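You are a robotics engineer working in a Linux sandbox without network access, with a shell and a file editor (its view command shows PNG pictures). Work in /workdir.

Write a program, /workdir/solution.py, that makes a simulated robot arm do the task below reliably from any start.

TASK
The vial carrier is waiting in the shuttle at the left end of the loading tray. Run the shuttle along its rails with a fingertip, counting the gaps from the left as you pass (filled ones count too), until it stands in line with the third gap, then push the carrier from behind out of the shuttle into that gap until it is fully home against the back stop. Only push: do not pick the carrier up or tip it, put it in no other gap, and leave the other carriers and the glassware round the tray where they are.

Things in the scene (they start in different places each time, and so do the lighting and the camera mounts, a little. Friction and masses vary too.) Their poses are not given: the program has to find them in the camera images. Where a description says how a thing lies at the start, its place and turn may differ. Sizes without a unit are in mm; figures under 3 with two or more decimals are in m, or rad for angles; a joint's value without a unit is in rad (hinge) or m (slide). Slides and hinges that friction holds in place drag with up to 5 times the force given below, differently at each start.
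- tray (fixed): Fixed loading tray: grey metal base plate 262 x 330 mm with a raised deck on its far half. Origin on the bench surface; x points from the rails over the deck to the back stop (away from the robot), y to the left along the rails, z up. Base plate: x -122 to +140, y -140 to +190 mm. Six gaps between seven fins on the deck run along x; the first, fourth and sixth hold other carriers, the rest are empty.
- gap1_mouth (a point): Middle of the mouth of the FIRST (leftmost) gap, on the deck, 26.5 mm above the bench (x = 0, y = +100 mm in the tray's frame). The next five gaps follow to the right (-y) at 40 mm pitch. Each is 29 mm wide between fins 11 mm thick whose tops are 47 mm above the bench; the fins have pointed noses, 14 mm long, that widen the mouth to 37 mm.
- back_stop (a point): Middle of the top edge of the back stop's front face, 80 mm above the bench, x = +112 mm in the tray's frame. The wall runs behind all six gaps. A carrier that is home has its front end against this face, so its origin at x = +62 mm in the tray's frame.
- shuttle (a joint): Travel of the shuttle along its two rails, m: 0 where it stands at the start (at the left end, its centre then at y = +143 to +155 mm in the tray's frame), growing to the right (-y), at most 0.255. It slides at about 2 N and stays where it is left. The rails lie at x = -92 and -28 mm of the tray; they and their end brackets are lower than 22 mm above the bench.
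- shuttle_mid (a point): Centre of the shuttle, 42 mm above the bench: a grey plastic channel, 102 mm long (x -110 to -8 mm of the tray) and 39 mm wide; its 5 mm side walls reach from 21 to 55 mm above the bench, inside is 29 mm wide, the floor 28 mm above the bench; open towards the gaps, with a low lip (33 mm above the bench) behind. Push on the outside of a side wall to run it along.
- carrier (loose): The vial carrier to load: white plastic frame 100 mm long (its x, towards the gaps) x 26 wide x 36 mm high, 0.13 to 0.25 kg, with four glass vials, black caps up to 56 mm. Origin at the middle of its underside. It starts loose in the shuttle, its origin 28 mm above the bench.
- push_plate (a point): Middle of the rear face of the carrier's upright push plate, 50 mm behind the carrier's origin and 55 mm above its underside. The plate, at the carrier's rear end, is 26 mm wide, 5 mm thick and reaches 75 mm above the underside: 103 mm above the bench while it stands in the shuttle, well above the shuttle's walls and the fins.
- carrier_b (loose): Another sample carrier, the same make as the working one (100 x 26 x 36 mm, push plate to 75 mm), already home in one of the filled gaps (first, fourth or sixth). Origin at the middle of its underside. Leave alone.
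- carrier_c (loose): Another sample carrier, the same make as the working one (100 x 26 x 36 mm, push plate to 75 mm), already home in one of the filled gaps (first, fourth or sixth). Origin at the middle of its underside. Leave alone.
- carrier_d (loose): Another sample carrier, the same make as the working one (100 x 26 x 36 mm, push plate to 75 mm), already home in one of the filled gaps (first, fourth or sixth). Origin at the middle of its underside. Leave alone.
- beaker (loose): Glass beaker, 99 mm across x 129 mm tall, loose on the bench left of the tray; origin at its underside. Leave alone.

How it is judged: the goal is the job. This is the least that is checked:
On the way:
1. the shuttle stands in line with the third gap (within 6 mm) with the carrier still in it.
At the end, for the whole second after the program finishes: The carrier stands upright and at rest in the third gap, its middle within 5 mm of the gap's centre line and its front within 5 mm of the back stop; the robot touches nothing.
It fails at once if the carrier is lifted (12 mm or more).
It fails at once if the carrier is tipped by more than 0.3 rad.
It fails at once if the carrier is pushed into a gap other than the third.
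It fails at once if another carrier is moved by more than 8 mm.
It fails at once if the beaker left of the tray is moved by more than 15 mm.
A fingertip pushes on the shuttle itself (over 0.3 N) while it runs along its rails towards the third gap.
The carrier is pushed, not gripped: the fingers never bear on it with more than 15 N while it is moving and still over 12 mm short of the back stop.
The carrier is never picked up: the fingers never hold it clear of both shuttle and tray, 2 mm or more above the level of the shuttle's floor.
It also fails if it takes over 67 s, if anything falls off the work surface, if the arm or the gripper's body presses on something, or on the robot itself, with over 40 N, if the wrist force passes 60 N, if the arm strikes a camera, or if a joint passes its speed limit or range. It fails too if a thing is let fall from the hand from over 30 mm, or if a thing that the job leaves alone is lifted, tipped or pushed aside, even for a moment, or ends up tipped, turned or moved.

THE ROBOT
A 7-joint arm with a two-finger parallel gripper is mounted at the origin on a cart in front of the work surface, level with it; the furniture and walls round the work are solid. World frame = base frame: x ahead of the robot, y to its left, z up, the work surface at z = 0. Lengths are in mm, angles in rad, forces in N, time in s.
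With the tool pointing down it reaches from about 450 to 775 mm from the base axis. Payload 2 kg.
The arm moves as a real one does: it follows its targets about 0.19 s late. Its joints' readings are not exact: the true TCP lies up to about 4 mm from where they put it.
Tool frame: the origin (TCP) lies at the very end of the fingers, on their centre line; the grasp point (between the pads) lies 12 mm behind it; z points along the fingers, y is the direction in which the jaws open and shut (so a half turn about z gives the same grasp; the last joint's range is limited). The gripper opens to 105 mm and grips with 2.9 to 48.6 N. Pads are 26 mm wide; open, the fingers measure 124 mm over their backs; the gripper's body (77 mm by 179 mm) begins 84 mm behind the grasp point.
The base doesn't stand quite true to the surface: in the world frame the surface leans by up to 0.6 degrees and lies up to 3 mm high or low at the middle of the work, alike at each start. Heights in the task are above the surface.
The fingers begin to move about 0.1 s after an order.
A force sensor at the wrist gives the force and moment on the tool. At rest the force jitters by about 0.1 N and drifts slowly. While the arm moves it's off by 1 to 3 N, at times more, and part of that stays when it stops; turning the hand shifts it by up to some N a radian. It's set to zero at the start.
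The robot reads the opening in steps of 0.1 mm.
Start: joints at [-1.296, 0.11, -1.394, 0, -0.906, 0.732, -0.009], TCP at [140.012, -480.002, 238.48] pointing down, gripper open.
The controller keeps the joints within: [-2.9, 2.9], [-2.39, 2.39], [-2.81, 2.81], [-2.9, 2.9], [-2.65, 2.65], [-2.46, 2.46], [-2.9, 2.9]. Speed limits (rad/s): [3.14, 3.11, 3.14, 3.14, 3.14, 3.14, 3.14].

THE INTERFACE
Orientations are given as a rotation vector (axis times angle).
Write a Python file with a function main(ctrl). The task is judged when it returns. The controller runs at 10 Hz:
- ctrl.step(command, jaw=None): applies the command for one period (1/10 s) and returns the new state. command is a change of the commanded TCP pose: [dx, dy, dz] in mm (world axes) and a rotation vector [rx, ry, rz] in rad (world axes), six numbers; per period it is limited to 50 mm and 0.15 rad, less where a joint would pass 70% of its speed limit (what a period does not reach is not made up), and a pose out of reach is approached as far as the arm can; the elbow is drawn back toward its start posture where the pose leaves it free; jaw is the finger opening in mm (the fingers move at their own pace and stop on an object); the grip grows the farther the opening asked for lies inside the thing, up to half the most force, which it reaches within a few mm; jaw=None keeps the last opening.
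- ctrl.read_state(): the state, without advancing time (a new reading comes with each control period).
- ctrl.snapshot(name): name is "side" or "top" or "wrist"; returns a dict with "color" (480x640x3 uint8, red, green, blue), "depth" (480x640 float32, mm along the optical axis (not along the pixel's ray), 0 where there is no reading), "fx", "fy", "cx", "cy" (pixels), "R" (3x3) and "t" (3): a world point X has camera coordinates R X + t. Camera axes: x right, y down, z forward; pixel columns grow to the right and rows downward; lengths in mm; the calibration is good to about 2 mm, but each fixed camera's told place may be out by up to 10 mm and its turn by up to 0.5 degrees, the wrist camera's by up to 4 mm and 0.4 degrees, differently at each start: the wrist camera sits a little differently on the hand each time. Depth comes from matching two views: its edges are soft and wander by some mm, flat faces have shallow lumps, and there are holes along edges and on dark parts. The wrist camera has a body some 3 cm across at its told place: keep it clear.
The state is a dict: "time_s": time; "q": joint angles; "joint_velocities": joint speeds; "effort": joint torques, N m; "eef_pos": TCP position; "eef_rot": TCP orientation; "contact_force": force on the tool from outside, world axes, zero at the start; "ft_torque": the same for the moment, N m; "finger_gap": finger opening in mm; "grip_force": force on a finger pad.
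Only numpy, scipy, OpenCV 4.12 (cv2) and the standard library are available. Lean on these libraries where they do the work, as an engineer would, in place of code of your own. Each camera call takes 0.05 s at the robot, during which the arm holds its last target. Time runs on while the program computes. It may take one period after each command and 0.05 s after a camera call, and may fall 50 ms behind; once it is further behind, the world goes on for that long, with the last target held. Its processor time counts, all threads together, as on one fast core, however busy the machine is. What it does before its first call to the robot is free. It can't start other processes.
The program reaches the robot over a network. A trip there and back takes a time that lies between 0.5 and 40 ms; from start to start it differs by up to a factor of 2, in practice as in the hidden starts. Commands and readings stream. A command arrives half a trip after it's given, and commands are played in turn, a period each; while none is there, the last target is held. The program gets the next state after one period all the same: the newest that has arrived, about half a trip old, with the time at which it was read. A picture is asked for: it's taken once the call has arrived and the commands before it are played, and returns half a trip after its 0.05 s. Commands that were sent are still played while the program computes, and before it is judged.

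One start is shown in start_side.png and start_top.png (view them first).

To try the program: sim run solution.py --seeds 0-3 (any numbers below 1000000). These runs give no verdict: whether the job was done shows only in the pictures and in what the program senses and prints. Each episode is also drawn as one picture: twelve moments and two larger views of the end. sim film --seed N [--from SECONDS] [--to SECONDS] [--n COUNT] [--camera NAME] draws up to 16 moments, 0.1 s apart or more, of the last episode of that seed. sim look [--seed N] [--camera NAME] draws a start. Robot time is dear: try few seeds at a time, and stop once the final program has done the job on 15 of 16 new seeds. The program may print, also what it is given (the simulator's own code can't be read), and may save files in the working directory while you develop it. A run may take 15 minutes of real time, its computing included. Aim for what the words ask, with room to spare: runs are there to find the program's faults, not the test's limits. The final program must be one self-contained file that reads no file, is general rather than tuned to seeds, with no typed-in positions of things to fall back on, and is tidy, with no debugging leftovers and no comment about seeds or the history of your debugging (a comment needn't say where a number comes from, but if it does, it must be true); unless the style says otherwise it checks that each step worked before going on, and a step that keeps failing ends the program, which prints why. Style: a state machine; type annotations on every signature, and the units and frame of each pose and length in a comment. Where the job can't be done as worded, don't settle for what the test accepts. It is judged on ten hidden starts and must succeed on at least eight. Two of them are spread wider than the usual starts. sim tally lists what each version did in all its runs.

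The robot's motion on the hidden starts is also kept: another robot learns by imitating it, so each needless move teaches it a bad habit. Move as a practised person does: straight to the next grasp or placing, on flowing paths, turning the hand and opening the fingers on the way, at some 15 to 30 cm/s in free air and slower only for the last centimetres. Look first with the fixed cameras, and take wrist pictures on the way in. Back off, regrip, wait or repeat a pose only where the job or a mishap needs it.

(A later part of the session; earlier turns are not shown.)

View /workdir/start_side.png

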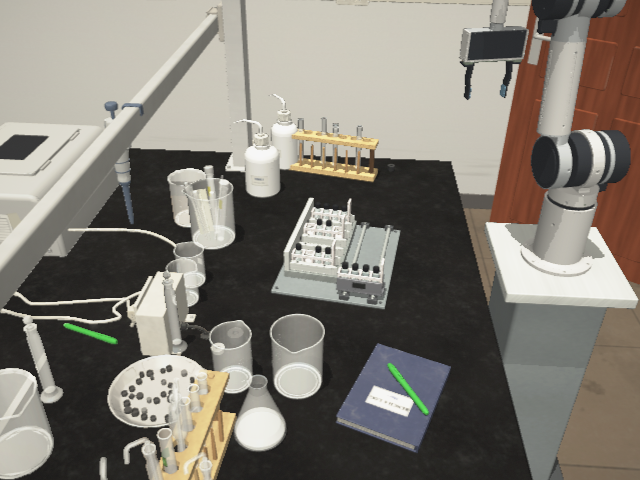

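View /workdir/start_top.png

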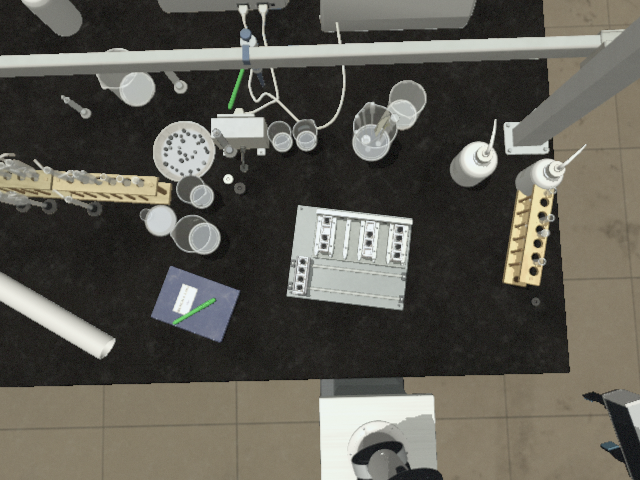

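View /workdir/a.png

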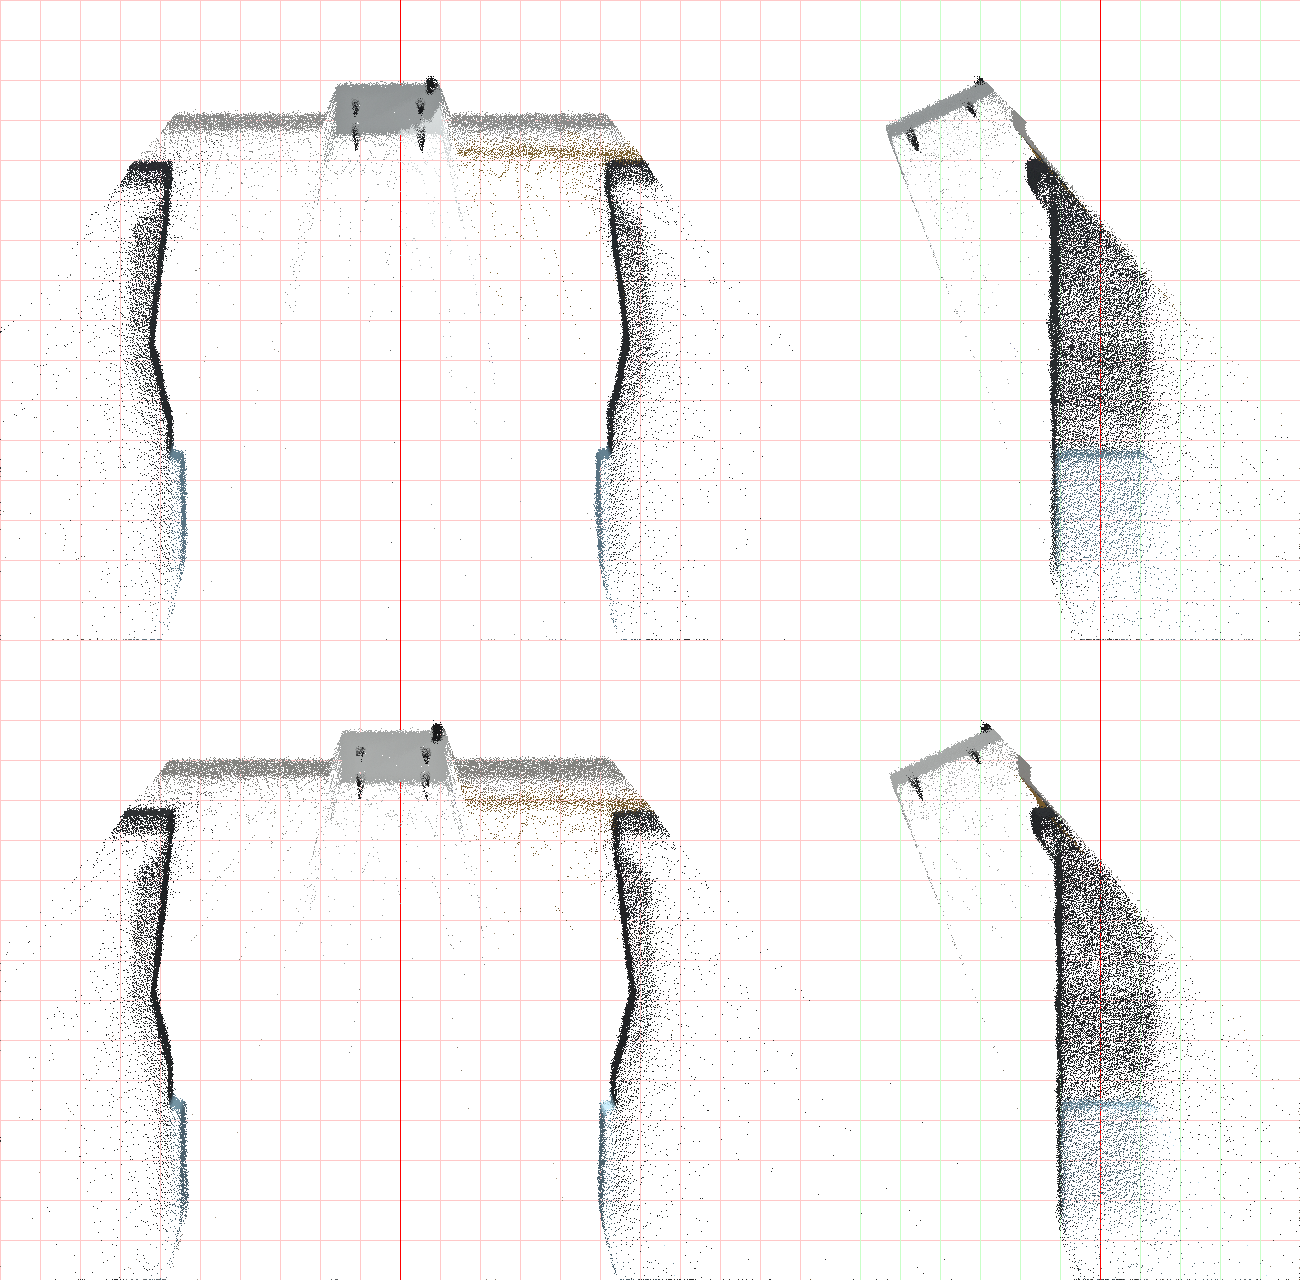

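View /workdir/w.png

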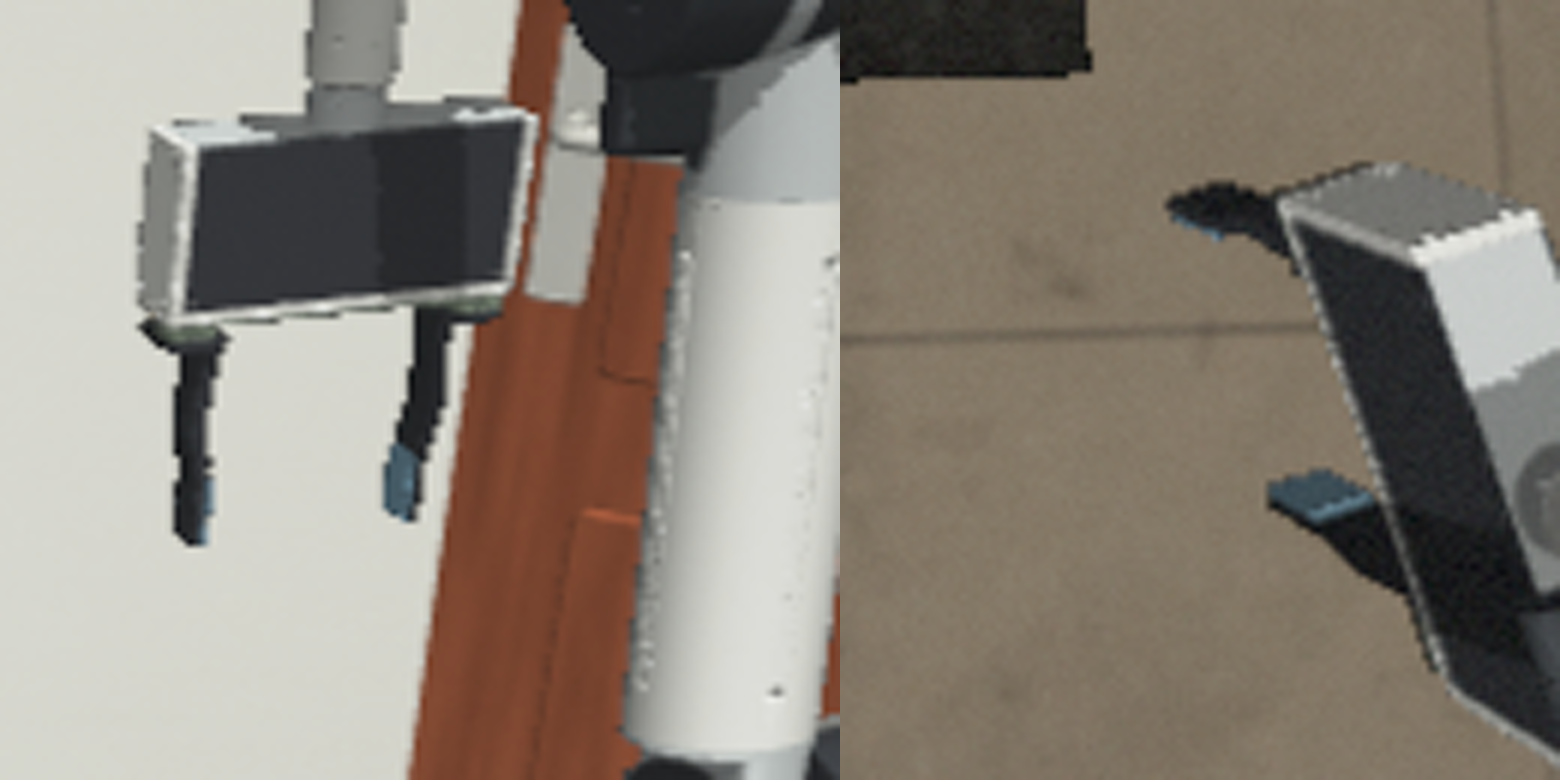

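```bash
cd /workdir; cat > coarse.py <<'E'
import numpy as np, cv2
CELL=5.0; X0,X1,Y0,Y1=250.,1050.,-550.,600.; HALF=48
def cloud(c):
    v,u=np.mgrid[:480,:640]; z=c['depth']; m=z>0; z=z[m]
    P=np.stack([(u[m]-c['cx'])/c['fx']*z,(v[m]-c['cy'])/c['fy']*z,z],-1)
    return (P-c['t'])@c['R'], c['color'][m][:,1]
def template(yaw):
    a,b=np.mgrid[-HALF:HALF+1,-HALF:HALF+1]*CELL
    x=a*np.cos(yaw)+b*np.sin(yaw); y=-a*np.sin(yaw)+b*np.cos(yaw)
    h=np.zeros(x.shape,'f4')
    boxes=[(-122,140,-140,190,6),(0,112,-126,126,35),(112,124,-126,126,80),(-110,-8,130,168,65)]+[(12,112,g-14,g+14,70) for g in (100,-20,-100)]
    for x0,x1,y0,y1,z in boxes: h[(x>=x0)&(x<=x1)&(y>=y0)&(y<=y1)]=z
    return cv2.GaussianBlur(h,(0,0),1), cv2.GaussianBlur((h>0).astype('f4'),(0,0),1)
T=[(y,template(y)) for y in np.radians(np.arange(-45,46,3))]
def coarse(c):
    P,g=cloud(c)
    i=np.rint((P[:,0]-X0)/CELL).astype(int); j=np.rint((P[:,1]-Y0)/CELL).astype(int)
    n,m=int((X1-X0)/CELL),int((Y1-Y0)/CELL)
    k=(i>=0)&(i<n)&(j>=0)&(j<m)&(abs(P[:,2])<150)
    idx=i[k]*m+j[k]
    cnt=np.maximum(np.bincount(idx,minlength=n*m),1)
    H=(np.bincount(idx,P[k,2],n*m)/cnt).reshape(n,m).astype('f4'); G=(np.bincount(idx,g[k],n*m)/cnt).reshape(n,m).astype('f4')
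    best=[]
    for y,(h,b) in T:
        s=(cv2.matchTemplate(H,h,cv2.TM_CCOEFF_NORMED)+cv2.matchTemplate(G,b,cv2.TM_CCOEFF_NORMED))/2
        _,v,_,l=cv2.minMaxLoc(s); best.append((v,y,X0+(l[1]+HALF)*CELL,Y0+(l[0]+HALF)*CELL))
    return max(best)
if __name__=='__main__':
    import pickle,glob,time
    for f in sorted(glob.glob('data/g_*')):
        d=pickle.load(open(f,'rb'));t=time.process_time();r=coarse(d['top']);print(r,np.degrees(r[1]),time.process_time()-t)
E
python3 coarse.py
cat coarse.py | sed '/^if __name__/,$d' > scout.py; cat >> scout.py <<'E'
import pickle
from scipy.spatial.transform import Rotation as Ro
def main(ctrl):
    top=ctrl.snapshot('top'); sc,yaw,x,y=coarse(top); log=[]; shots=[('top',top,ctrl.read_state())]
    Rz=Ro.from_rotvec([0,0,yaw]); W=lambda p: Rz.apply(p)+[x,y,0]
    s=ctrl.read_state(); st={'p':s['eef_pos'].copy(),'r':Ro.from_rotvec(s['eef_rot'])}
    Rg=Rz*Ro.from_matrix([[-1,0,0],[0,1,0],[0,0,-1]])
    def go(p,r,n,snap=(),jaw=None):
        p0,r0=st['p'].copy(),st['r']; dr=(r*r0.inv()).as_rotvec()
        a0,a1=np.arctan2(p0[1],p0[0]),np.arctan2(p[1],p[0]); q0,q1=np.hypot(*p0[:2]),np.hypot(*p[:2])
        for k in range(1,n+1):
            u=k/n;u=u*u*(3-2*u); a=a0+(a1-a0)*u;q=q0+(q1-q0)*u
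            pn=np.array([q*np.cos(a),q*np.sin(a),p0[2]+(p[2]-p0[2])*u]); rn=Ro.from_rotvec(dr*u)*r0
            s=ctrl.step(np.r_[pn-st['p'],(rn*st['r'].inv()).as_rotvec()],jaw); st['p'],st['r']=pn,rn
            log.append((pn,s))
            if k in snap: shots.append(('move',ctrl.snapshot('wrist'),ctrl.read_state()))
    def hold(n=6,jaw=None):
        go(st['p'],st['r'],n,jaw=jaw); shots.append(('hold',ctrl.snapshot('wrist'),ctrl.read_state()))
    go(W([-59,125,190]),Rg,36,snap=(24,28,32)); hold()
    go(W([-59,125,125]),Rg,8); hold()
    go(W([-59,0,125]),Rg,10); hold()
    go(W([-59,-20,45]),Rg,10); hold()
    hold(20,jaw=0)
    go(W([-59,20,62]),Rg,8); hold()
    go(W([-59,20,150]),Rg,8)
    pickle.dump(dict(shots=shots,log=log,tray=(x,y,yaw)),open('data/s_%d.pkl'%abs(int(top['t'][0]*1000)),'wb'))
    print(sc,x,y,yaw)
E
sim run scout.py --seeds 0-2
```

```text
(0.9334320425987244, np.float64(0.05235987755982989), 560.0, 35.0) 3.0000000000000004 0.34992104600000007
(0.8509635329246521, np.float64(0.15707963267948966), 575.0, -5.0) 9.0 0.336945979
(0.8048081994056702, np.float64(-0.20943951023931956), 555.0, -85.0) -12.000000000000002 0.3352331009999999
(0.9170514941215515, np.float64(-0.15707963267948966), 570.0, 0.0) -9.0 0.336061527
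seed 0: ran (15.02 s, 0.07 s of it while the program computed)
  peaks (forces smoothed over 0.04 s; joint_speed as a share of its limit): {'wrist_N': 0.97, 'joint_speed': 0.18}
  printed:
    0.8048081994056702 555.0 -85.0 -0.20943951023931956
seed 1: ran (15.04 s, 0.07 s of it while the program computed)
  peaks (forces smoothed over 0.04 s; joint_speed as a share of its limit): {'wrist_N': 1.04, 'joint_speed': 0.2}
  printed:
    0.8509635329246521 575.0 -5.0 0.15707963267948966
seed 2: ran (15.05 s, 0.06 s of it while the program computed)
  peaks (forces smoothed over 0.04 s; joint_speed as a share of its limit): {'wrist_N': 1.11, 'joint_speed': 0.2}
  printed:
    0.9170514941215515 570.0 0.0 -0.15707963267948966
seed 0 drawn, picture: /workdir/pics/film_7_0.png
seed 1 drawn, picture: /workdir/pics/film_7_1.png
seed 2 drawn, picture: /workdir/pics/film_7_2.png
3 run
```

```bash
cd /workdir; cat > v4.py <<'E'
import pickle,glob,numpy as np,cv2
np.set_printoptions(precision=2,suppress=True,linewidth=200)
fs=sorted(glob.glob('data/s_*'));print(fs)
d=pickle.load(open(fs[0],'rb'))
ims=[s[1]['color'][...,::-1] for s in d['shots'][1:]]
cv2.imwrite('a.png',np.vstack([np.hstack(ims[i:i+3]) for i in (0,3,6)]))
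for p,s in d['log']: print(round(s['time_s'],2),p,s['eef_pos']-p,s['contact_force'],s['finger_gap'],s['q'])
E
python3 v4.py
```

View /workdir/a.png

View /workdir/pics/film_7_1.png

```text
['data/s_133084.pkl', 'data/s_135426.pkl', 'data/s_141186.pkl']
0.23 [ 141.61 -479.25  237.76] [-1.65 -0.47  0.11] [-0.05 -0.1  -0.16] 105.14 [-1.3   0.11 -1.39  0.   -0.91  0.73 -0.01]
0.33 [ 146.41 -477.87  237.44] [-6.44 -1.85  0.43] [-0.01  0.07 -0.03] 105.14 [-1.3   0.11 -1.39  0.   -0.91  0.73 -0.01]
0.42 [ 154.15 -475.54  236.93] [-12.93  -3.81   0.95] [-0.46  0.11  0.31] 105.14 [-1.29  0.11 -1.39  0.   -0.91  0.73 -0.01]
0.53 [ 164.61 -472.16  236.23] [-18.33  -5.66   1.63] [-0.49  0.87  0.41] 105.14 [-1.28  0.11 -1.39  0.   -0.91  0.73 -0.01]
0.62 [ 177.53 -467.64  235.36] [-23.01  -7.58   2.51] [-0.34  0.79 -0.26] 105.14 [-1.27  0.11 -1.39  0.   -0.91  0.73 -0.01]
0.72 [ 192.67 -461.83  234.32] [-27.2  -10.02   3.55] [-0.35  0.02 -1.86] 105.14 [-1.24  0.11 -1.39  0.   -0.91  0.73 -0.01]
0.82 [ 209.74 -454.58  233.14] [-31.   -12.9    4.39] [-0.28  0.16 -0.35] 105.14 [-1.21  0.11 -1.4   0.   -0.91  0.73 -0.01]
0.93 [ 228.45 -445.76  231.83] [-34.55 -15.82   4.71] [-0.74  0.44 -0.96] 105.14 [-1.18  0.11 -1.4   0.   -0.9   0.73 -0.  ]
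1.02 [ 248.48 -435.23  230.39] [-37.66 -19.11   5.37] [-0.34  0.13 -0.01] 105.14 [-1.15  0.11 -1.4   0.   -0.9   0.73 -0.  ]
1.12 [ 269.52 -422.89  228.84] [-40.12 -22.73   6.08] [-0.19  0.44 -0.25] 105.14 [-1.1   0.11 -1.4   0.   -0.9   0.72 -0.  ]
1.23 [ 291.21 -408.64  227.19] [-41.94 -26.51   6.25] [-0.33  0.78  0.17] 105.14 [-1.06  0.11 -1.4   0.   -0.9   0.72 -0.  ]
1.32 [ 313.23 -392.45  225.46] [-43.09 -30.41   6.36] [1.23 1.06 0.68] 105.14 [-1.01  0.11 -1.41  0.   -0.9   0.72  0.  ]
1.43 [ 335.23 -374.31  223.65] [-43.52 -34.38   6.53] [ 3.27  1.85 -0.85] 105.14 [-0.96  0.11 -1.41  0.   -0.9   0.72  0.  ]
1.52 [ 356.87 -354.26  221.78] [-43.26 -38.32   6.68] [1.29 1.23 0.48] 105.14 [-0.91  0.12 -1.41  0.   -0.9   0.71  0.01]
1.62 [ 377.83 -332.37  219.86] [-42.32 -42.15   6.81] [ 0.45  2.57 -1.06] 105.14 [-0.85  0.12 -1.41  0.   -0.9   0.71  0.01]
1.73 [ 397.82 -308.79  217.91] [-40.75 -45.77   6.9 ] [ 0.05  1.34 -0.13] 105.14 [-0.79  0.12 -1.42  0.   -0.89  0.71  0.01]
1.82 [ 416.56 -283.69  215.93] [-38.59 -49.06   6.97] [2.2  2.97 1.86] 105.14 [-0.73  0.12 -1.42  0.   -0.89  0.71  0.01]
1.93 [ 433.81 -257.29  213.94] [-35.92 -51.97   7.02] [2.79 1.96 0.6 ] 105.14 [-0.67  0.12 -1.42  0.   -0.89  0.7   0.02]
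2.02 [ 449.4  -229.83  211.94] [-32.79 -54.41   7.04] [ 1.32  2.3  -0.58] 105.14 [-0.61  0.12 -1.42  0.   -0.89  0.7   0.02]
2.12 [ 463.17 -201.62  209.96] [-29.33 -56.3    7.03] [1.14 4.57 0.17] 105.14 [-0.55  0.12 -1.43  0.   -0.89  0.7   0.02]
2.23 [ 475.02 -172.94  208.01] [-25.61 -57.59   7.  ] [ 4.51  4.19 -0.48] 105.14 [-0.48  0.13 -1.43  0.   -0.89  0.69  0.02]
2.33 [ 484.93 -144.14  206.09] [-21.74 -58.25   6.94] [2.63 3.43 0.74] 105.14 [-0.42  0.13 -1.43  0.   -0.89  0.69  0.02]
2.42 [ 492.91 -115.52  204.22] [-17.86 -58.25   6.86] [1.81 2.72 0.06] 105.14 [-0.36  0.13 -1.44  0.   -0.88  0.69  0.03]
2.52 [499.01 -87.43 202.41] [-14.02 -57.58   6.76] [1.36 5.2  1.49] 105.14 [-0.3   0.13 -1.44  0.   -0.88  0.69  0.03]
2.69 [503.37 -60.18 200.68] [ -6.98 -41.13   5.64] [2.05 4.3  0.72] 105.14 [-0.21  0.13 -1.44  0.   -0.88  0.68  0.03]
2.79 [506.13 -34.09 199.03] [ -5.98 -48.39   6.1 ] [1.54 3.94 1.56] 105.14 [-0.17  0.13 -1.44  0.   -0.88  0.68  0.03]
2.89 [507.49  -9.44 197.48] [ -3.75 -50.17   6.2 ] [1.33 5.16 0.36] 105.14 [-0.13  0.14 -1.45  0.   -0.88  0.68  0.04]
2.99 [507.68  13.49 196.04] [ -1.34 -48.2    6.05] [ 0.74  4.59 -0.34] 105.14 [-0.08  0.14 -1.45  0.   -0.88  0.68  0.04]
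3.16 [506.94  34.46 194.73] [  0.91 -32.19   5.04] [ 2.47  5.01 -0.06] 105.14 [-0.    0.14 -1.45  0.   -0.87  0.67  0.04]
3.26 [505.54  53.24 193.55] [  2.23 -35.84   5.3 ] [ 2.32  5.52 -0.58] 105.14 [ 0.03  0.14 -1.45  0.   -0.87  0.67  0.04]
3.36 [503.75  69.62 192.51] [  3.38 -34.83   5.23] [ 0.06  5.25 -0.32] 105.14 [ 0.06  0.14 -1.45  0.   -0.87  0.67  0.04]
3.46 [501.82  83.42 191.64] [  3.95 -30.79   4.97] [1.36 5.55 0.66] 105.14 [ 0.09  0.14 -1.45  0.   -0.87  0.67  0.05]
3.62 [500.    94.45 190.94] [  3.01 -17.72   3.91] [ 1.69  5.91 -1.13] 105.14 [ 0.14  0.14 -1.46  0.   -0.87  0.67  0.05]
3.73 [498.51 102.54 190.43] [  3.18 -17.41   3.1 ] [ 2.16  6.22 -0.84] 105.14 [ 0.16  0.15 -1.46  0.   -0.87  0.67  0.05]
3.83 [497.52 107.53 190.11] [  2.65 -13.89   2.18] [ 1.59  5.8  -0.55] 105.14 [ 0.18  0.15 -1.46  0.   -0.87  0.66  0.05]
3.92 [497.17 109.23 190.  ] [ 1.58 -8.15  1.45] [ 0.62  6.09 -0.93] 105.14 [ 0.19  0.15 -1.46  0.   -0.87  0.66  0.05]
4.03 [497.17 109.23 190.  ] [ 0.62 -3.31  0.98] [ 0.35  6.32 -0.31] 105.14 [ 0.2   0.15 -1.46  0.   -0.87  0.66  0.05]
4.12 [497.17 109.23 190.  ] [ 0.2  -1.17  0.78] [ 1.24  5.98 -0.23] 105.14 [ 0.21  0.15 -1.46  0.   -0.87  0.66  0.05]
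4.22 [497.17 109.23 190.  ] [ 0.1  -0.62  0.69] [ 1.42  5.95 -0.35] 105.14 [ 0.21  0.15 -1.46  0.   -0.87  0.66  0.05]
4.33 [497.17 109.23 190.  ] [ 0.09 -0.51  0.66] [ 1.28  5.97 -0.17] 105.14 [ 0.21  0.15 -1.46  0.   -0.87  0.66  0.05]
4.42 [497.17 109.23 190.  ] [ 0.08 -0.45  0.64] [ 1.3   5.77 -0.04] 105.14 [ 0.21  0.15 -1.46  0.   -0.87  0.66  0.05]
4.53 [497.17 109.23 190.  ] [ 0.06 -0.37  0.63] [ 1.51  6.08 -0.18] 105.14 [ 0.21  0.15 -1.46  0.   -0.87  0.66  0.05]
4.69 [497.17 109.23 187.21] [ 0.04 -0.26  3.4 ] [ 1.21  5.81 -0.17] 105.14 [ 0.21  0.15 -1.46  0.   -0.87  0.66  0.05]
4.79 [497.17 109.23 179.84] [ 0.28 -0.18  9.94] [1.08 5.99 0.46] 105.14 [ 0.21  0.15 -1.46  0.   -0.87  0.66  0.05]
4.89 [497.17 109.23 169.43] [ 0.52 -0.1  16.84] [1.46 5.98 0.3 ] 105.14 [ 0.21  0.15 -1.47  0.   -0.86  0.65  0.05]
4.99 [497.17 109.23 157.5 ] [ 0.45 -0.1  21.53] [0.88 5.63 1.02] 105.14 [ 0.21  0.16 -1.48  0.   -0.86  0.64  0.05]
5.09 [497.17 109.23 145.57] [ 0.24 -0.15 23.37] [0.92 6.32 0.64] 105.14 [ 0.21  0.16 -1.5   0.   -0.85  0.63  0.05]
5.19 [497.17 109.23 135.16] [ 0.01 -0.2  22.3 ] [1.44 5.83 1.01] 105.14 [ 0.21  0.17 -1.52  0.   -0.84  0.61  0.05]
5.29 [497.17 109.23 127.79] [-0.17 -0.24 18.32] [ 0.73  5.42 -0.16] 105.14 [ 0.21  0.18 -1.53  0.   -0.83  0.6   0.05]
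5.39 [497.17 109.23 125.  ] [-0.35 -0.27 11.39] [ 0.68  5.86 -0.96] 105.14 [ 0.21  0.18 -1.55  0.   -0.83  0.58  0.05]
5.49 [497.17 109.23 125.  ] [-0.49 -0.3   4.77] [ 1.54  6.12 -0.36] 105.14 [ 0.21  0.19 -1.56  0.   -0.82  0.57  0.05]
5.59 [497.17 109.23 125.  ] [-0.34 -0.27  1.81] [ 1.36  6.33 -0.24] 105.14 [ 0.21  0.19 -1.56  0.   -0.82  0.57  0.05]
5.69 [497.17 109.23 125.  ] [ 0.05 -0.18  1.16] [1.03 5.96 0.02] 105.14 [ 0.21  0.19 -1.56  0.   -0.82  0.57  0.05]
5.79 [497.17 109.23 125.  ] [ 0.23 -0.15  1.04] [1.06 5.95 0.05] 105.14 [ 0.21  0.19 -1.56  0.   -0.82  0.57  0.05]
5.89 [497.17 109.23 125.  ] [ 0.21 -0.16  0.95] [0.95 6.07 0.02] 105.14 [ 0.21  0.19 -1.56  0.   -0.82  0.57  0.05]
5.99 [497.17 109.23 125.  ] [ 0.17 -0.17  0.88] [0.7  6.01 0.15] 105.14 [ 0.21  0.19 -1.56  0.   -0.82  0.57  0.05]
6.16 [498.12 105.88 125.  ] [-0.82  3.18  0.83] [1.24 5.98 0.13] 105.14 [ 0.21  0.19 -1.56  0.   -0.82  0.57  0.05]
6.26 [500.59  96.75 125.  ] [-3.28 12.32  0.66] [0.98 6.35 0.26] 105.14 [ 0.21  0.19 -1.56  0.   -0.82  0.57  0.05]
6.36 [503.91  83.19 125.  ] [-6.16 23.47  0.1 ] [ 0.91  7.23 -0.25] 105.14 [ 0.2   0.19 -1.56  0.   -0.82  0.57  0.04]
6.46 [507.46  66.58 125.  ] [-7.81 30.67 -0.65] [ 1.24  6.58 -0.54] 105.14 [ 0.18  0.2  -1.56  0.   -0.82  0.57  0.02]
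6.56 [510.69  48.34 125.  ] [-8.5  34.48 -1.71] [1.05 7.2  0.31] 105.14 [ 0.15  0.2  -1.56  0.   -0.81  0.57 -0.01]
6.66 [513.27  29.95 125.  ] [-7.58 35.95 -2.05] [ 0.72  5.47 -0.33] 105.14 [ 0.12  0.2  -1.56  0.   -0.81  0.57 -0.04]
6.76 [515.05  12.95 125.  ] [-5.65 35.2  -1.91] [1.65 5.96 0.62] 105.14 [ 0.09  0.2  -1.56  0.   -0.81  0.57 -0.07]
6.86 [516.1   -1.12 125.  ] [-3.95 31.49 -1.9 ] [ 1.69  7.19 -0.29] 105.14 [ 0.05  0.21 -1.56  0.   -0.81  0.57 -0.11]
6.96 [516.59 -10.7  125.  ] [-2.83 24.62 -1.93] [-0.07  6.74  0.19] 105.14 [ 0.02  0.21 -1.55  0.   -0.81  0.57 -0.14]
7.06 [516.73 -14.23 125.  ] [-1.9  14.62 -1.43] [ 1.38  5.54 -0.5 ] 105.14 [-0.01  0.21 -1.55  0.   -0.81  0.57 -0.16]
7.16 [516.73 -14.23 125.  ] [-0.79  5.61 -0.57] [ 0.86  6.8  -0.2 ] 105.14 [-0.03  0.21 -1.55  0.   -0.81  0.57 -0.18]
7.26 [516.73 -14.23 125.  ] [-0.29  1.5  -0.01] [ 1.14  5.64 -0.15] 105.14 [-0.03  0.21 -1.54  0.   -0.81  0.57 -0.19]
7.36 [516.73 -14.23 125.  ] [-0.13  0.42  0.27] [0.82 5.95 0.32] 105.14 [-0.04  0.21 -1.54  0.   -0.81  0.57 -0.19]
7.46 [516.73 -14.23 125.  ] [-0.03  0.23  0.44] [1.22 6.   0.33] 105.14 [-0.04  0.21 -1.54  0.   -0.81  0.57 -0.19]
7.56 [516.73 -14.23 125.  ] [0.02 0.13 0.52] [1.08 6.05 0.06] 105.14 [-0.04  0.21 -1.54  0.   -0.81  0.57 -0.19]
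7.66 [516.73 -14.23 125.  ] [ 0.04 -0.01  0.56] [0.78 6.06 0.3 ] 105.14 [-0.04  0.21 -1.54  0.   -0.81  0.57 -0.19]
7.83 [516.82 -14.78 122.76] [-0.04  0.34  2.82] [1.22 6.42 0.38] 105.14 [-0.04  0.21 -1.54  0.   -0.81  0.57 -0.19]
7.92 [517.09 -16.27 116.68] [-0.09  1.6   8.62] [1.02 5.95 0.34] 105.14 [-0.04  0.21 -1.54  0.   -0.81  0.57 -0.19]
8.03 [517.47 -18.47 107.72] [ 0.37  3.03 16.27] [0.56 6.91 0.45] 105.14 [-0.04  0.22 -1.54  0.   -0.81  0.57 -0.2 ]
8.12 [517.91 -21.15  96.84] [ 2.21  4.13 22.2 ] [2.13 6.18 0.62] 105.14 [-0.04  0.22 -1.55  0.   -0.8   0.56 -0.2 ]
8.22 [518.38 -24.07  85.  ] [ 0.86  4.92 24.06] [ 0.86  6.49 -0.06] 105.14 [-0.05  0.23 -1.56  0.   -0.79  0.55 -0.2 ]
8.32 [518.84 -27.    73.16] [-0.17  5.27 24.26] [0.61 6.65 0.07] 105.14 [-0.05  0.24 -1.57  0.   -0.78  0.54 -0.21]
8.43 [519.24 -29.69  62.28] [-0.52  5.13 23.23] [1.44 6.01 0.31] 105.14 [-0.06  0.26 -1.59  0.   -0.77  0.52 -0.21]
8.53 [519.56 -31.92  53.32] [-0.64  4.52 20.56] [ 0.92  6.15 -0.41] 105.14 [-0.06  0.27 -1.6   0.   -0.76  0.51 -0.22]
8.62 [519.78 -33.43  47.24] [-0.66  3.46 16.1 ] [ 1.65  6.76 -0.21] 105.14 [-0.07  0.28 -1.61  0.   -0.75  0.49 -0.22]
8.72 [519.86 -33.98  45.  ] [-0.59  1.92  9.78] [ 1.45  6.   -0.51] 105.14 [-0.07  0.3  -1.62  0.   -0.75  0.48 -0.23]
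8.82 [519.86 -33.98  45.  ] [-0.5   0.55  4.16] [ 1.35  5.43 -0.18] 105.14 [-0.07  0.3  -1.62  0.   -0.74  0.48 -0.23]
8.93 [519.86 -33.98  45.  ] [-0.27 -0.08  1.69] [ 0.76  6.11 -0.21] 105.14 [-0.07  0.31 -1.62  0.   -0.74  0.47 -0.23]
9.03 [519.86 -33.98  45.  ] [ 0.1  -0.26  1.17] [ 1.28  5.97 -0.11] 105.14 [-0.07  0.31 -1.62  0.   -0.74  0.47 -0.23]
9.12 [519.86 -33.98  45.  ] [ 0.29 -0.28  1.08] [1.06 6.19 0.03] 105.14 [-0.07  0.31 -1.62  0.   -0.74  0.47 -0.23]
9.22 [519.86 -33.98  45.  ] [ 0.25 -0.29  0.95] [1.51 6.11 0.14] 105.14 [-0.07  0.31 -1.62  0.   -0.74  0.47 -0.23]
9.32 [519.86 -33.98  45.  ] [ 0.17 -0.32  0.81] [1.13 6.16 0.19] 105.14 [-0.07  0.31 -1.62  0.   -0.74  0.47 -0.23]
9.49 [519.86 -33.98  45.  ] [ 0.09 -0.34  0.68] [1.22 6.27 0.01] 105.14 [-0.07  0.31 -1.62  0.   -0.74  0.47 -0.23]
9.59 [519.86 -33.98  45.  ] [ 0.07 -0.35  0.65] [1.29 6.12 0.14] 96.88 [-0.07  0.31 -1.62  0.   -0.74  0.47 -0.23]
9.69 [519.86 -33.98  45.  ] [ 0.06 -0.35  0.63] [1.42 6.22 0.1 ] 80.63999999999999 [-0.07  0.31 -1.62  0.   -0.74  0.47 -0.23]
9.79 [519.86 -33.98  45.  ] [ 0.06 -0.36  0.62] [1.35 6.09 0.19] 63.41999999999999 [-0.07  0.31 -1.62  0.   -0.74  0.47 -0.23]
9.89 [519.86 -33.98  45.  ] [ 0.06 -0.36  0.61] [1.49 6.06 0.23] 46.059999999999995 [-0.07  0.31 -1.62  0.   -0.74  0.47 -0.23]
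9.99 [519.86 -33.98  45.  ] [ 0.06 -0.36  0.61] [1.05 6.07 0.12] 28.699999999999996 [-0.07  0.31 -1.62  0.   -0.74  0.47 -0.23]
10.09 [519.86 -33.98  45.  ] [ 0.06 -0.36  0.61] [1.32 6.22 0.19] 11.199999999999998 [-0.07  0.31 -1.62  0.   -0.74  0.47 -0.23]
10.19 [519.86 -33.98  45.  ] [ 0.06 -0.36  0.61] [1.27 6.29 0.06] 1.3999999999999997 [-0.07  0.31 -1.62  0.   -0.74  0.47 -0.23]
10.29 [519.86 -33.98  45.  ] [ 0.07 -0.36  0.61] [1.43 6.14 0.12] 0.42 [-0.07  0.31 -1.62  0.   -0.74  0.47 -0.23]
10.39 [519.86 -33.98  45.  ] [ 0.07 -0.37  0.61] [1.18 6.13 0.03] 0.42 [-0.07  0.31 -1.62  0.   -0.74  0.47 -0.23]
10.49 [519.86 -33.98  45.  ] [ 0.07 -0.36  0.6 ] [1.11 6.11 0.07] 0.42 [-0.07  0.31 -1.62  0.   -0.74  0.47 -0.23]
10.59 [519.86 -33.98  45.  ] [ 0.08 -0.36  0.61] [1.15 6.13 0.11] 0.42 [-0.07  0.31 -1.62  0.   -0.74  0.47 -0.23]
10.69 [519.86 -33.98  45.  ] [ 0.08 -0.37  0.61] [1.3  6.09 0.14] 0.42 [-0.07  0.31 -1.62  0.   -0.74  0.47 -0.23]
10.79 [519.86 -33.98  45.  ] [ 0.08 -0.36  0.61] [1.35 6.03 0.29] 0.42 [-0.07  0.31 -1.62  0.   -0.74  0.47 -0.23]
10.89 [519.86 -33.98  45.  ] [ 0.08 -0.36  0.6 ] [1.23 6.22 0.15] 0.42 [-0.07  0.31 -1.62  0.   -0.74  0.47 -0.23]
10.99 [519.86 -33.98  45.  ] [ 0.09 -0.37  0.61] [1.5  6.06 0.04] 0.42 [-0.07  0.31 -1.62  0.   -0.74  0.47 -0.23]
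11.09 [519.86 -33.98  45.  ] [ 0.09 -0.36  0.6 ] [1.29 5.98 0.14] 0.42 [-0.07  0.31 -1.62  0.   -0.74  0.47 -0.23]
11.19 [519.86 -33.98  45.  ] [ 0.09 -0.36  0.6 ] [1.29 6.21 0.19] 0.42 [-0.07  0.31 -1.62  0.   -0.74  0.47 -0.23]
11.29 [519.86 -33.98  45.  ] [ 0.09 -0.36  0.6 ] [1.58 5.99 0.23] 0.42 [-0.07  0.31 -1.62  0.   -0.74  0.47 -0.23]
11.39 [519.86 -33.98  45.  ] [ 0.09 -0.36  0.6 ] [1.49 6.12 0.13] 0.42 [-0.07  0.31 -1.62  0.   -0.74  0.47 -0.23]
11.56 [519.65 -32.27  45.73] [ 0.3  -2.08 -0.13] [1.4  6.08 0.15] 0.42 [-0.07  0.31 -1.62  0.   -0.74  0.47 -0.23]
11.66 [519.08 -27.74  47.66] [ 0.82 -6.6  -2.09] [1.38 5.95 0.28] 0.42 [-0.07  0.31 -1.62  0.   -0.74  0.47 -0.23]
11.76 [518.2  -21.37  50.38] [  1.53 -12.8   -4.94] [1.6  5.56 0.16] 0.42 [-0.07  0.31 -1.62  0.   -0.74  0.47 -0.23]
11.86 [517.1 -14.1  53.5] [  2.71 -16.39  -7.74] [0.73 5.68 0.28] 0.42 [-0.07  0.31 -1.62  0.   -0.74  0.47 -0.22]
11.96 [515.9   -6.86  56.62] [  3.67 -16.59  -7.74] [1.99 5.52 0.51] 0.42 [-0.05  0.3  -1.63  0.   -0.74  0.47 -0.21]
12.06 [514.77  -0.58  59.34] [  3.37 -14.81  -6.31] [1.65 6.22 0.07] 0.42 [-0.04  0.29 -1.63  0.   -0.74  0.48 -0.19]
12.16 [513.93   3.85  61.27] [  2.93 -11.64  -4.51] [ 1.6   6.39 -0.39] 0.42 [-0.02  0.28 -1.63  0.   -0.75  0.48 -0.18]
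12.26 [513.6    5.52  62.  ] [ 2.01 -7.06 -2.38] [1.27 6.91 0.21] 0.42 [-0.01  0.28 -1.63  0.   -0.75  0.48 -0.17]
12.36 [513.6    5.52  62.  ] [ 1.08 -2.91 -0.53] [ 1.44  6.14 -0.  ] 0.42 [-0.    0.27 -1.63  0.   -0.75  0.48 -0.16]
12.46 [513.6    5.52  62.  ] [ 0.55 -1.03  0.27] [1.1  6.1  0.36] 0.42 [ 0.    0.27 -1.63  0.   -0.76  0.49 -0.16]
12.56 [513.6    5.52  62.  ] [ 0.25 -0.58  0.43] [1.47 6.04 0.24] 0.42 [ 0.    0.27 -1.63  0.   -0.76  0.49 -0.16]
12.66 [513.6    5.52  62.  ] [ 0.1  -0.54  0.43] [1.06 6.09 0.31] 0.42 [ 0.    0.27 -1.63  0.   -0.76  0.49 -0.16]
12.76 [513.6    5.52  62.  ] [ 0.05 -0.51  0.47] [1.16 6.29 0.37] 0.42 [ 0.    0.27 -1.63  0.   -0.76  0.49 -0.16]
12.86 [513.6    5.52  62.  ] [ 0.05 -0.46  0.53] [1.07 6.14 0.36] 0.42 [ 0.    0.27 -1.63  0.   -0.76  0.49 -0.16]
13.03 [513.6    5.52  65.78] [ 0.03 -0.38 -3.19] [1.1  6.21 0.34] 0.42 [ 0.    0.27 -1.63  0.   -0.76  0.49 -0.16]
13.12 [513.6    5.52  75.75] [ -0.87  -0.35 -12.55] [1.69 6.54 0.26] 0.42 [ 0.    0.27 -1.63  0.   -0.76  0.49 -0.16]
13.22 [513.6    5.52  89.84] [ -3.91  -0.34 -23.89] [ 1.89  5.96 -0.59] 0.42 [ 0.    0.26 -1.63  0.   -0.76  0.5  -0.16]
13.32 [513.6    5.52 106.  ] [ -4.03  -0.33 -30.56] [ 1.73  6.81 -1.14] 0.42 [ 0.    0.25 -1.62  0.   -0.77  0.51 -0.16]
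13.43 [513.6    5.52 122.16] [ -1.69  -0.32 -31.68] [ 1.64  5.5  -0.91] 0.42 [ 0.    0.24 -1.6   0.   -0.78  0.53 -0.16]
13.53 [513.6    5.52 136.25] [ -0.33  -0.3  -29.37] [ 1.34  5.86 -1.22] 0.42 [ 0.    0.22 -1.58  0.   -0.8   0.55 -0.16]
13.62 [513.6    5.52 146.22] [  0.28  -0.31 -23.68] [1.74 5.81 0.21] 0.42 [ 0.    0.21 -1.56  0.   -0.81  0.57 -0.16]
13.72 [513.6    5.52 150.  ] [  0.6   -0.3  -14.18] [ 1.33  5.79 -0.32] 0.42 [ 0.    0.2  -1.54  0.   -0.82  0.59 -0.16]
```

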